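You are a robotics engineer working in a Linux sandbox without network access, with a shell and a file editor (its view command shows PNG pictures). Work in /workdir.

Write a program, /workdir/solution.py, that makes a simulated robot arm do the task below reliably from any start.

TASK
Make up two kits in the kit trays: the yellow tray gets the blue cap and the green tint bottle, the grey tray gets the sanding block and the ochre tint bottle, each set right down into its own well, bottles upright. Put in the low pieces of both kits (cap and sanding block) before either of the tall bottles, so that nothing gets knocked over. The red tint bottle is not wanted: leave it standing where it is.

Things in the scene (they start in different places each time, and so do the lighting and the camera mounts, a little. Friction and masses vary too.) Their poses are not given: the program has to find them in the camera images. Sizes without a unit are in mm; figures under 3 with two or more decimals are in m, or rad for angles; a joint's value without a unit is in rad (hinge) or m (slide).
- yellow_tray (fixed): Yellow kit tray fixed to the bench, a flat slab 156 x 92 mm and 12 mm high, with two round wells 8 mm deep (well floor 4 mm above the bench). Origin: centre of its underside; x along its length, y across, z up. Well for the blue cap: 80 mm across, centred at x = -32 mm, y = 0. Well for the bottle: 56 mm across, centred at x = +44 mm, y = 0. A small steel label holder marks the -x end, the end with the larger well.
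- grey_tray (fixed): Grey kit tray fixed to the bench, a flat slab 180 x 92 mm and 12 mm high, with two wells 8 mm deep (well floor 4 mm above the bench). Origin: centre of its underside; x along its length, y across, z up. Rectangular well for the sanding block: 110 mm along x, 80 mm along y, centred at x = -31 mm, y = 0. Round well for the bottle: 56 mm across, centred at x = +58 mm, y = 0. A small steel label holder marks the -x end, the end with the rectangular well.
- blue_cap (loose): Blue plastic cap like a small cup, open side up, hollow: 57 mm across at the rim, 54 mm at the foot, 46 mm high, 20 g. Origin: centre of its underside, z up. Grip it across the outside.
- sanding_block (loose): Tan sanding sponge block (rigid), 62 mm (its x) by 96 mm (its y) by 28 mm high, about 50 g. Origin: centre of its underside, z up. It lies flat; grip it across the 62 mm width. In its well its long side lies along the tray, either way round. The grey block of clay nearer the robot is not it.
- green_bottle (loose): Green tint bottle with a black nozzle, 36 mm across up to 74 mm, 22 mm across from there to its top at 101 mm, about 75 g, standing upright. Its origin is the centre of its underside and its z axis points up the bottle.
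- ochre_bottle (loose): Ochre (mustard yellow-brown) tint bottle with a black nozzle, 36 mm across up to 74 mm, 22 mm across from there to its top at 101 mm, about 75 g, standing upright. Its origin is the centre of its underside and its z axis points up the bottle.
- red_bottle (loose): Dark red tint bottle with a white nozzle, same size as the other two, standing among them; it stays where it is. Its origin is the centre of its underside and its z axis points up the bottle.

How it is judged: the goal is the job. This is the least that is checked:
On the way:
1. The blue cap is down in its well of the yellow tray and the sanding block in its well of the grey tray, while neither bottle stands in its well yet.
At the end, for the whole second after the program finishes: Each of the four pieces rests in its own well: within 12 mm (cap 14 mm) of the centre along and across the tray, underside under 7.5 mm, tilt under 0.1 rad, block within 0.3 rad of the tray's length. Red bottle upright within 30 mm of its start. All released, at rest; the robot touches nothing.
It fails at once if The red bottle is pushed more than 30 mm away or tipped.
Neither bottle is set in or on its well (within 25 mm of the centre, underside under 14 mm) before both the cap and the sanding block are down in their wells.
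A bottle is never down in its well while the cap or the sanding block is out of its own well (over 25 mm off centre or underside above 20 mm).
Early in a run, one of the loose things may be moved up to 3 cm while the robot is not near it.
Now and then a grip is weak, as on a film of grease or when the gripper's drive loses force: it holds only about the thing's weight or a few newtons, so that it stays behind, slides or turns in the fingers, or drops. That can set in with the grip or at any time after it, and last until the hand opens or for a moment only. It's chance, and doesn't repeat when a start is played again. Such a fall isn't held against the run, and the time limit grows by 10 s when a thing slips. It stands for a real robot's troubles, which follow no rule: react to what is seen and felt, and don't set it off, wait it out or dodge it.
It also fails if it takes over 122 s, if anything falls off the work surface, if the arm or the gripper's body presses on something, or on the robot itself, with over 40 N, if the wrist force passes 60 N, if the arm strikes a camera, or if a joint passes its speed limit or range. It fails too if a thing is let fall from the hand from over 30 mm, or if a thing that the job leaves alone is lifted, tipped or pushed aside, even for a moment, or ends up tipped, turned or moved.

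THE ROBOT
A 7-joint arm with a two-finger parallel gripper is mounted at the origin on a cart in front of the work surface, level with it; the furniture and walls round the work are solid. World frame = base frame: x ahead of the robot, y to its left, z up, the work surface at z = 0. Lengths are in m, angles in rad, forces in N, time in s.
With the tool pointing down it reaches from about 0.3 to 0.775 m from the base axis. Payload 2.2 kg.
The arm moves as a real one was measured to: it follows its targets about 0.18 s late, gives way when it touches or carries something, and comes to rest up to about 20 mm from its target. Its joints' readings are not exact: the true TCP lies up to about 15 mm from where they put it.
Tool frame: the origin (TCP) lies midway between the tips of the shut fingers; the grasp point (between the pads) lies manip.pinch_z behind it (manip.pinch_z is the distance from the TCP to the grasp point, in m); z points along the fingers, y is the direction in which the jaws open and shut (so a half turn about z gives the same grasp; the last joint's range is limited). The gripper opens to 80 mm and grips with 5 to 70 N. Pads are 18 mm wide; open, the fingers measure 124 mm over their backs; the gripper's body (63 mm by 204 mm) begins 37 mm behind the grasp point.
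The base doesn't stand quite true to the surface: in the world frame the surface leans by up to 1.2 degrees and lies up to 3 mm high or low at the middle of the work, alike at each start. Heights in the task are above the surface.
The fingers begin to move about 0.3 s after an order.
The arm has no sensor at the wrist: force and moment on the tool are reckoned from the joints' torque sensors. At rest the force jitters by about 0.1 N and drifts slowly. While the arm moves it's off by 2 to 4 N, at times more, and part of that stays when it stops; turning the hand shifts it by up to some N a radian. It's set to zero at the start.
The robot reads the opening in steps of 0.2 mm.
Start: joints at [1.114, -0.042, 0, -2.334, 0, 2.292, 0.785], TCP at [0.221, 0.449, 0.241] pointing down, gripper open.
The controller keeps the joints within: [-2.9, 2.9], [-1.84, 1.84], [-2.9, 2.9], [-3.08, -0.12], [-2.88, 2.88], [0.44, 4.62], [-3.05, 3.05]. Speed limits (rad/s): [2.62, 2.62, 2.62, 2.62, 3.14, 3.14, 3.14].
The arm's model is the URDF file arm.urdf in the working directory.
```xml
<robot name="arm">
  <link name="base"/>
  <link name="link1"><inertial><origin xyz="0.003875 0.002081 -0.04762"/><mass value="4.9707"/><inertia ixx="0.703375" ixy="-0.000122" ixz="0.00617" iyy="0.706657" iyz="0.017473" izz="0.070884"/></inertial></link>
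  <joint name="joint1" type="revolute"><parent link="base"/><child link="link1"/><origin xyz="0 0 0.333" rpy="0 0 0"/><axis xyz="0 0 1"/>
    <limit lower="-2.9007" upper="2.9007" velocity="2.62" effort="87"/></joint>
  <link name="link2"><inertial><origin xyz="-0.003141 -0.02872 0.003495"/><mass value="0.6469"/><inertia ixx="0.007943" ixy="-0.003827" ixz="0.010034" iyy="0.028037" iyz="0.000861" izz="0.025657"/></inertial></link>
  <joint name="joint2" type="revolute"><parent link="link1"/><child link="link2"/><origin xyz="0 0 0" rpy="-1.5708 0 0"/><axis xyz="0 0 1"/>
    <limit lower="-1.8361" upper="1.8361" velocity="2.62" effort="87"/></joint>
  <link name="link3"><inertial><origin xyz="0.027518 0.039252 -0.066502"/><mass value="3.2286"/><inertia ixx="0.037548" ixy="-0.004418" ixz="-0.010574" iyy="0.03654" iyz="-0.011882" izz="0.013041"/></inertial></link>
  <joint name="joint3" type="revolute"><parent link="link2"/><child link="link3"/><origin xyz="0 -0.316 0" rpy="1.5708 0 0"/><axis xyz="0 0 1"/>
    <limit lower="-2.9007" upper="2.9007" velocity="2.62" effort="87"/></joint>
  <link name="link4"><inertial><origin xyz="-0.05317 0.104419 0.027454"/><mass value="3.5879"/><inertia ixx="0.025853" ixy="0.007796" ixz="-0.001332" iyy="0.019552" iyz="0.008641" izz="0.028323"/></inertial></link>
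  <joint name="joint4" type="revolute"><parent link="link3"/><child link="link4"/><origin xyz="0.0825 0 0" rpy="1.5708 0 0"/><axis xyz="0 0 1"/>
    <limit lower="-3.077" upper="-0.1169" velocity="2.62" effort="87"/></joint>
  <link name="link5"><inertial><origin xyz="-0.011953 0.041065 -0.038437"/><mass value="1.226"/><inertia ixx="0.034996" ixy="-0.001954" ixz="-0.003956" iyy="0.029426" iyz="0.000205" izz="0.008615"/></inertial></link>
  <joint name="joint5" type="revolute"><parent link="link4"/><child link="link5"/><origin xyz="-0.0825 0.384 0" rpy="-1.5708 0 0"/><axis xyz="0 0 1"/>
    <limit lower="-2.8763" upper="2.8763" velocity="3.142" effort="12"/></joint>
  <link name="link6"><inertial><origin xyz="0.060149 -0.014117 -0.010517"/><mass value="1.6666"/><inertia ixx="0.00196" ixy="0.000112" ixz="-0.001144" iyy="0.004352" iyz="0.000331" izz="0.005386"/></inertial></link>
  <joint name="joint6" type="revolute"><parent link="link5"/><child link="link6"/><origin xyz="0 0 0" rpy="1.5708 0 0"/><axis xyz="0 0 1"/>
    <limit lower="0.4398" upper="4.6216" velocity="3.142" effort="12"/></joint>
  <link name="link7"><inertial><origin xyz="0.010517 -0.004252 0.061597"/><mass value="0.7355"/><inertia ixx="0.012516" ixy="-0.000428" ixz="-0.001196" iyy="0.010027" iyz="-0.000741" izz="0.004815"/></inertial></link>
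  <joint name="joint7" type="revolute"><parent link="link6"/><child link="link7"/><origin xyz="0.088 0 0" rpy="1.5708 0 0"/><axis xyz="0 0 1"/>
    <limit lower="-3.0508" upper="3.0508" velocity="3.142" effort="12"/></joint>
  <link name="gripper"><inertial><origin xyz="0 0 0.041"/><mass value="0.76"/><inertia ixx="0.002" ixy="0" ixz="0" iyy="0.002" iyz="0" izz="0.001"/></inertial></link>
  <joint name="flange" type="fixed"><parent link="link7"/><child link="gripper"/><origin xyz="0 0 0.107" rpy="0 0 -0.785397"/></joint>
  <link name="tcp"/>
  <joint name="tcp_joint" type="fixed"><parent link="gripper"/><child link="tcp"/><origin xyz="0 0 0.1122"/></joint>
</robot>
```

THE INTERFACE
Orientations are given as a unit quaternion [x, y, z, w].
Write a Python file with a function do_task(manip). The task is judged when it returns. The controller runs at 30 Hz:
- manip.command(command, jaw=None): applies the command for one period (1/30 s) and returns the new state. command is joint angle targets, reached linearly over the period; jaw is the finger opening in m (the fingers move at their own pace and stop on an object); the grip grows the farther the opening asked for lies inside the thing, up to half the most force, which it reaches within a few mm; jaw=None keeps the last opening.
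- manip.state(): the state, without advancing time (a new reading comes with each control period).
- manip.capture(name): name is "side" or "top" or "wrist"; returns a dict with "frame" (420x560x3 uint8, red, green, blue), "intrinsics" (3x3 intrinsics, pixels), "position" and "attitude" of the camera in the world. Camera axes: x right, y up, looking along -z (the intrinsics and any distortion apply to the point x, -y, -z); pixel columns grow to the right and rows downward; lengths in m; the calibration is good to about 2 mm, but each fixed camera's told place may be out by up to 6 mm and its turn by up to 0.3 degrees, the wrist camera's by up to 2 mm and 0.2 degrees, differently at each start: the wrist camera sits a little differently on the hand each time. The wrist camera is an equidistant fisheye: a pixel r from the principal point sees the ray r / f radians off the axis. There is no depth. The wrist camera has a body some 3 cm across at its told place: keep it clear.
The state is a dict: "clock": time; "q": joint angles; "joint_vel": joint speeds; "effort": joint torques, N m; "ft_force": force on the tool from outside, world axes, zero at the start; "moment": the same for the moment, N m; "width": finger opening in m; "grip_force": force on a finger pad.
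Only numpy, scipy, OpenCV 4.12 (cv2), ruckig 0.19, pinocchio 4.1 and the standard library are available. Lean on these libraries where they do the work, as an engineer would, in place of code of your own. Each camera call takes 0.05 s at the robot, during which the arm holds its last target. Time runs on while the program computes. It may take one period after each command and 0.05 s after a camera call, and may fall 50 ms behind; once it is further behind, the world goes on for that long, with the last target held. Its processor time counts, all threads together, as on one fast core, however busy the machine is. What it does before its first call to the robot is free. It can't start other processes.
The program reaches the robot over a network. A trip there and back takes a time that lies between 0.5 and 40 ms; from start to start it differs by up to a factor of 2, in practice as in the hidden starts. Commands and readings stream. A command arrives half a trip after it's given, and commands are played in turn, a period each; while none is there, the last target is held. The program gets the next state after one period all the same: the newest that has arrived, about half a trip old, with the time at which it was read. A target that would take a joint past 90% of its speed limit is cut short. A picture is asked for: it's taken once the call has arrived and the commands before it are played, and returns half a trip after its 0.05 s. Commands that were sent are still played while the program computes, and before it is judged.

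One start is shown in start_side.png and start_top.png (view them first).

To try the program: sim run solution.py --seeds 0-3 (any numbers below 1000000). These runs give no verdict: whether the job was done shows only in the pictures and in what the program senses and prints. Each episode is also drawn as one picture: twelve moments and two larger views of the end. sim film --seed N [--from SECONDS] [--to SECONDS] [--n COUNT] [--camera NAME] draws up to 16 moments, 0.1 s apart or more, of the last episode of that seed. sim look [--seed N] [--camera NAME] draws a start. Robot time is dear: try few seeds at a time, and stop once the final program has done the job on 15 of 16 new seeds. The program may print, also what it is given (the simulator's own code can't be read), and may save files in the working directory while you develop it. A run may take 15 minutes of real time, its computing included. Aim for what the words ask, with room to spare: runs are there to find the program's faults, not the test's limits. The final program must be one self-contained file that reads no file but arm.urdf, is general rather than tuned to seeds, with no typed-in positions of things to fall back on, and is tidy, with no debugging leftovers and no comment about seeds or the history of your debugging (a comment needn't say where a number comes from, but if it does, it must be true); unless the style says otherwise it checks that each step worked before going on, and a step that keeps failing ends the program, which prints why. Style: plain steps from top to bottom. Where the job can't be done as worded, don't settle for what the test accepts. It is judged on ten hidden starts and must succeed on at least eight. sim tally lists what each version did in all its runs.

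View /workdir/start_side.png

View /workdir/start_top.png

```bash
cd /workdir; ls -la; sim --help; sim run --help; sim look --help; sim film --help; nproc; python3 -V; python3 -c "import matplotlib"
```

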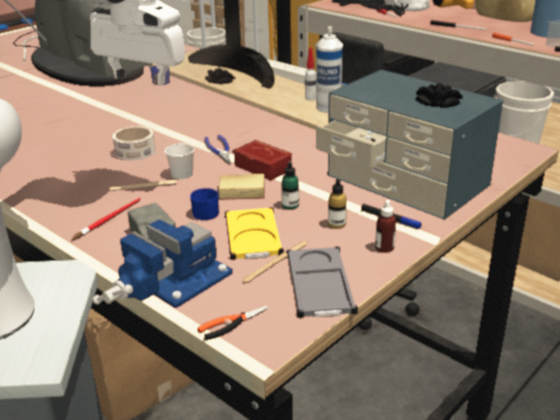

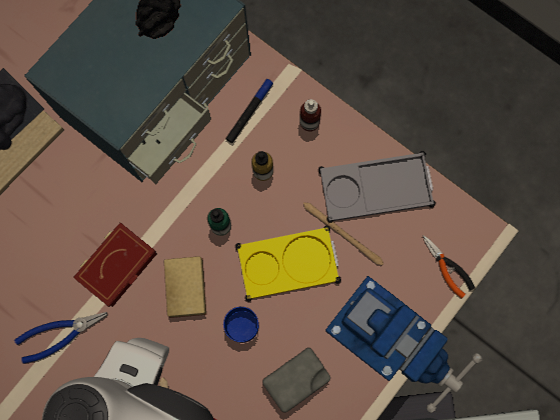

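```text
total 664
drwxr-xr-x  3 agent agent   4096 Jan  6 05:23 .
drwxr-xr-x 23 root  root    4096 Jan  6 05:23 ..
-rw-r--r--  1 agent agent   3568 Jan  1  1970 arm.urdf
drwxr-xr-x  2 agent agent   4096 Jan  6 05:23 pics
-rw-r--r--  1 agent agent 364541 Jan  1  1970 start_side.png
-rw-r--r--  1 agent agent 298647 Jan  1  1970 start_top.png
usage: sim [-h] {run,look,film,tally} ...

positional arguments:
  {run,look,film,tally}

options:
  -h, --help            show this help message and exit
usage: sim run [-h] [--seeds SEEDS] [--film] program

positional arguments:
  program

options:
  -h, --help     show this help message and exit
  --seeds SEEDS
  --film
usage: sim look [-h] [--seed SEED] [--camera CAMERA]

options:
  -h, --help       show this help message and exit
  --seed SEED
  --camera CAMERA
usage: sim film [-h] [--seed SEED] [--from START] [--to STOP] [--n N]
                [--camera CAMERA]

options:
  -h, --help       show this help message and exit
  --seed SEED
  --from START
  --to STOP
  --n N
  --camera CAMERA
4
Python 3.13.15
Traceback (most recent call last):
  File "<string>", line 1, in <module>
    import matplotlib
ModuleNotFoundError: No module named 'matplotlib'
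```

```bash
cd /workdir; for s in 0 1 2 3 4 5; do sim look --seed $s --camera top; done; sim look --seed 0; sim look --seed 0 --camera wrist; ls pics; sim tally
```

```text
picture: /workdir/pics/look_1.png
picture: /workdir/pics/look_2.png
picture: /workdir/pics/look_3.png
picture: /workdir/pics/look_4.png
picture: /workdir/pics/look_5.png
picture: /workdir/pics/look_6.png
picture: /workdir/pics/look_7.png
picture: /workdir/pics/look_8.png
look_1.png
look_2.png
look_3.png
look_4.png
look_5.png
look_6.png
look_7.png
look_8.png
no runs yet
```

```bash
cd /workdir; python3 -c "
import cv2,numpy as np
I=[cv2.imread(f'pics/look_{i}.png') for i in range(1,9)]
print([i.shape for i in I])
cv2.imwrite('m.png',np.vstack([np.hstack(I[0:3]),np.hstack(I[3:6])]))
"
```

View /workdir/m.png

View /workdir/pics/look_8.png

```text
[(420, 560, 3), (420, 560, 3), (420, 560, 3), (420, 560, 3), (420, 560, 3), (420, 560, 3), (420, 560, 3), (420, 560, 3)]
```

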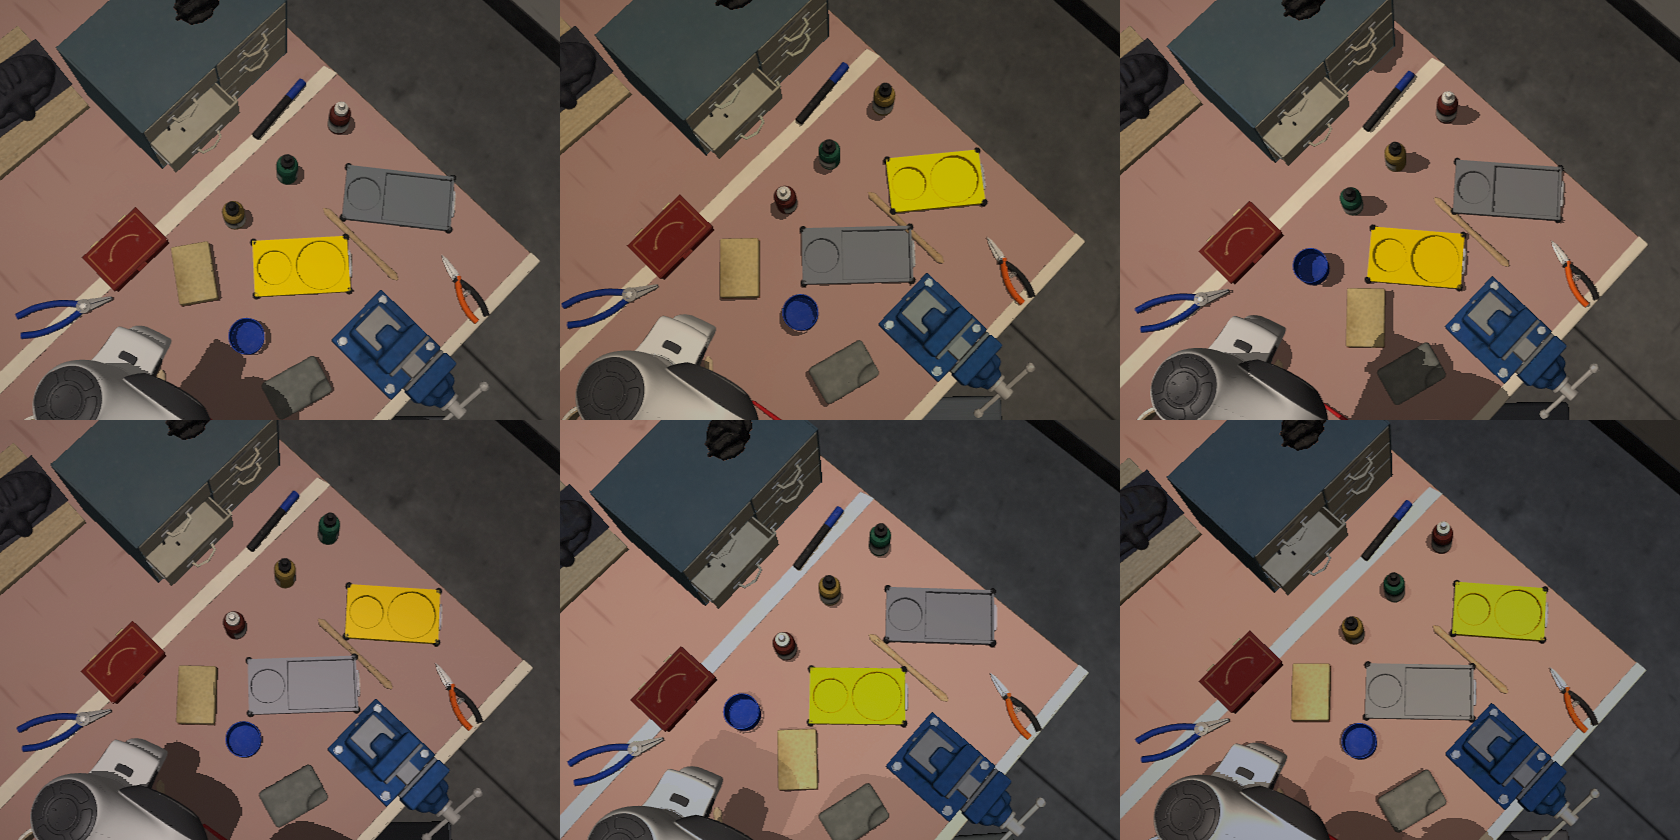

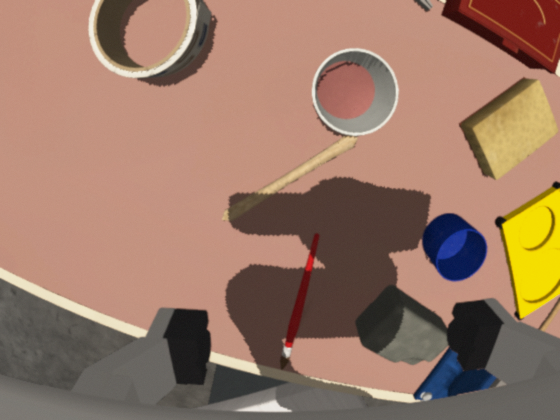

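```bash
cd /workdir; mkdir -p d; cat > probe.py <<'E'
import numpy as np, pickle, time, os
def do_task(manip):
    print([a for a in dir(manip) if not a.startswith('_')], manip.pinch_z)
    s=manip.state(); print(s)
    o={'s':s}
    for n in ('top','side','wrist'):
        c=manip.capture(n); o[n]=c
        print(n,{k:v for k,v in c.items() if k!='frame'}, manip.state()['clock'])
    pickle.dump(o,open('d/p_%d.pkl'%len(os.listdir('d')),'wb'))
E
sim run probe.py --seeds 0-1; ls d pics
```

```text
seed 0: ran (1.47 s)
  peaks (forces smoothed over 0.04 s; joint_speed as a share of its limit): {'wrist_N': 0.04, 'joint_speed': 0.0}
  printed:
    ['Unreachable', 'capture', 'command', 'pinch_z', 'state'] 0.0088
    {'clock': 0.0, 'q': array([ 1.11389640e+00, -3.85695975e-02,  1.06653971e-04, -2.33560767e+00,
           -1.81670295e-07,  2.29248226e+00,  7.85406906e-01]), 'joint_vel': array([-0.00312657, -0.00067094, -0.00259562, -0.00021015,  0.0014075 ,
            0.0051953 ,  0.00051597]), 'effort': array([  0.22635951, -27.51782199,   0.1958021 ,  21.03198821,
             0.45758989,   2.38326783,  -0.04332583]), 'ft_force': array([0., 0., 0.]), 'moment': array([-0.00252094, -0.00163064, -0.00379189]), 'grip_force': 0.0, 'width': 0.0804}
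    top {'intrinsics': array([[808.20410168,   0.        , 285.88995195],
           [  0.        , 808.20410168, 218.43008218],
           [  0.        ,   0.        ,   1.        ]]), 'position': array([0.22631547, 0.2390919 , 1.31703667]), 'attitude': array([-0.07839952,  0.07639728,  0.70453963, -0.70117108])} 0.0583
    side {'intrinsics': array([[691.96064704,   0.        , 285.38792984],
           [  0.        , 691.96064704, 210.73416846],
           [  0.        ,   0.        ,   1.        ]]), 'position': array([ 0.42439997, -0.91534796,  0.68412879]), 'attitude': array([ 0.50177094, -0.01250303, -0.03078656,  0.86436207])} 0.1167
    wrist {'intrinsics': array([[361.69602621,   0.        , 275.9976492 ],
           [  0.        , 361.69602621, 209.72574032],
           [  0.        ,   0.        ,   1.        ]]), 'position': array([0.23544101, 0.51816226, 0.3304745 ]), 'attitude': array([-0.16003633,  0.03726937, -0.22288917,  0.9608953 ])} 0.175
seed 1: ran (1.47 s)
  peaks (forces smoothed over 0.04 s; joint_speed as a share of its limit): {'wrist_N': 0.04, 'joint_speed': 0.0}
  printed:
    ['Unreachable', 'capture', 'command', 'pinch_z', 'state'] 0.0088
    {'clock': 0.0, 'q': array([ 1.11390067e+00, -3.85656791e-02,  1.00691241e-04, -2.33561193e+00,
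            1.02613958e-06,  2.29249357e+00,  7.85398454e-01]), 'joint_vel': array([-0.00266272,  0.00050705,  0.00345612,  0.00253393,  0.00180567,
            0.00278759,  0.00142473]), 'effort': array([  0.22687946, -27.51395309,   0.19766202,  21.03659371,
             0.46103626,   2.38475377,  -0.04338641]), 'ft_force': array([0., 0., 0.]), 'moment': array([ 0.00374187, -0.00856124,  0.00253293]), 'grip_force': 0.0, 'width': 0.0804}
    top {'intrinsics': array([[808.20410168,   0.        , 285.88995195],
           [  0.        , 808.20410168, 218.43008218],
           [  0.        ,   0.        ,   1.        ]]), 'position': array([0.22614217, 0.22842073, 1.31250466]), 'attitude': array([-0.06858819,  0.06900233,  0.71045402, -0.69698596])} 0.0583
    side {'intrinsics': array([[691.96064704,   0.        , 285.38792984],
           [  0.        , 691.96064704, 210.73416846],
           [  0.        ,   0.        ,   1.        ]]), 'position': array([ 0.44172128, -0.91045683,  0.70754804]), 'attitude': array([ 0.4874814 , -0.01195423, -0.02013035,  0.87281943])} 0.1167
    wrist {'intrinsics': array([[361.69602621,   0.        , 275.9976492 ],
           [  0.        , 361.69602621, 209.72574032],
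           [  0.        ,   0.        ,   1.        ]]), 'position': array([0.23544028, 0.51816258, 0.33047306]), 'attitude': array([-0.16003633,  0.03726937, -0.22288917,  0.9608953 ])} 0.1667
2 run
d:
p_0.pkl
p_1.pkl

pics:
look_1.png
look_2.png
look_3.png
look_4.png
look_5.png
look_6.png
look_7.png
look_8.png
```

```bash
cd /workdir; cat > t1.py <<'E'
import pickle,cv2,numpy as np,pinocchio as pin
from scipy.spatial.transform import Rotation as R
o=pickle.load(open('d/p_0.pkl','rb'))
def proj(c,P):
    p=(P-c['position'])@R.from_quat(c['attitude']).as_matrix()*[1,-1,-1]
    K=c['intrinsics'];return p[...,:2]/p[...,2:]*K[0,0]+K[:2,2]
xs=np.arange(0.95,0.05,-.001);ys=np.arange(.65,-.35,-.001)
X,Y=np.meshgrid(xs,ys,indexing='ij');P=np.stack([X,Y,0*X],-1)
for n in('top','side'):
    u=proj(o[n],P).astype(np.float32)
    im=cv2.remap(o[n]['frame'][...,::-1].copy(),u[...,0],u[...,1],cv2.INTER_CUBIC)
    for x in np.arange(.1,.95,.1): r=int((.95-x)*1000);cv2.line(im,(0,r),(1000,r),(255,255,255),1);cv2.putText(im,'%.1f'%x,(0,r),0,.5,(0,255,0))
    for y in np.arange(-.3,.65,.1): r=int((.65-y)*1000);cv2.line(im,(r,0),(r,900),(255,255,255),1);cv2.putText(im,'%.1f'%y,(r,15),0,.5,(0,255,0))
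    cv2.imwrite(n+'.png',im)
cv2.imwrite('m.png',cv2.resize(o['side']['frame'][...,::-1],None,fx=2.5,fy=2.5,interpolation=cv2.INTER_CUBIC))
m=pin.buildModelFromUrdf('arm.urdf');d=m.createData();pin.framesForwardKinematics(m,d,o['s']['q']);T=d.oMf[m.getFrameId('tcp')];print(T)
c=o['wrist'];print(T.rotation.T@(c['position']-T.translation));print(T.rotation.T@R.from_quat(c['attitude']).as_matrix())
E
python3 t1.py
```

View /workdir/top.png

View /workdir/m.png

```text
  R =
    0.441076     0.897467  -0.00201221
    0.897458    -0.441081  -0.00408734
  -0.0045558 -3.04737e-06     -0.99999
  p = 0.220157 0.447971  0.23903

[ 0.06931812 -0.01724328 -0.09176115]
[[ 8.98941944e-04  9.47465347e-01  3.19857167e-01]
 [ 9.99999558e-01 -9.40014616e-04 -2.59811977e-05]
 [ 2.76054128e-04  3.19857049e-01 -9.47465773e-01]]
```

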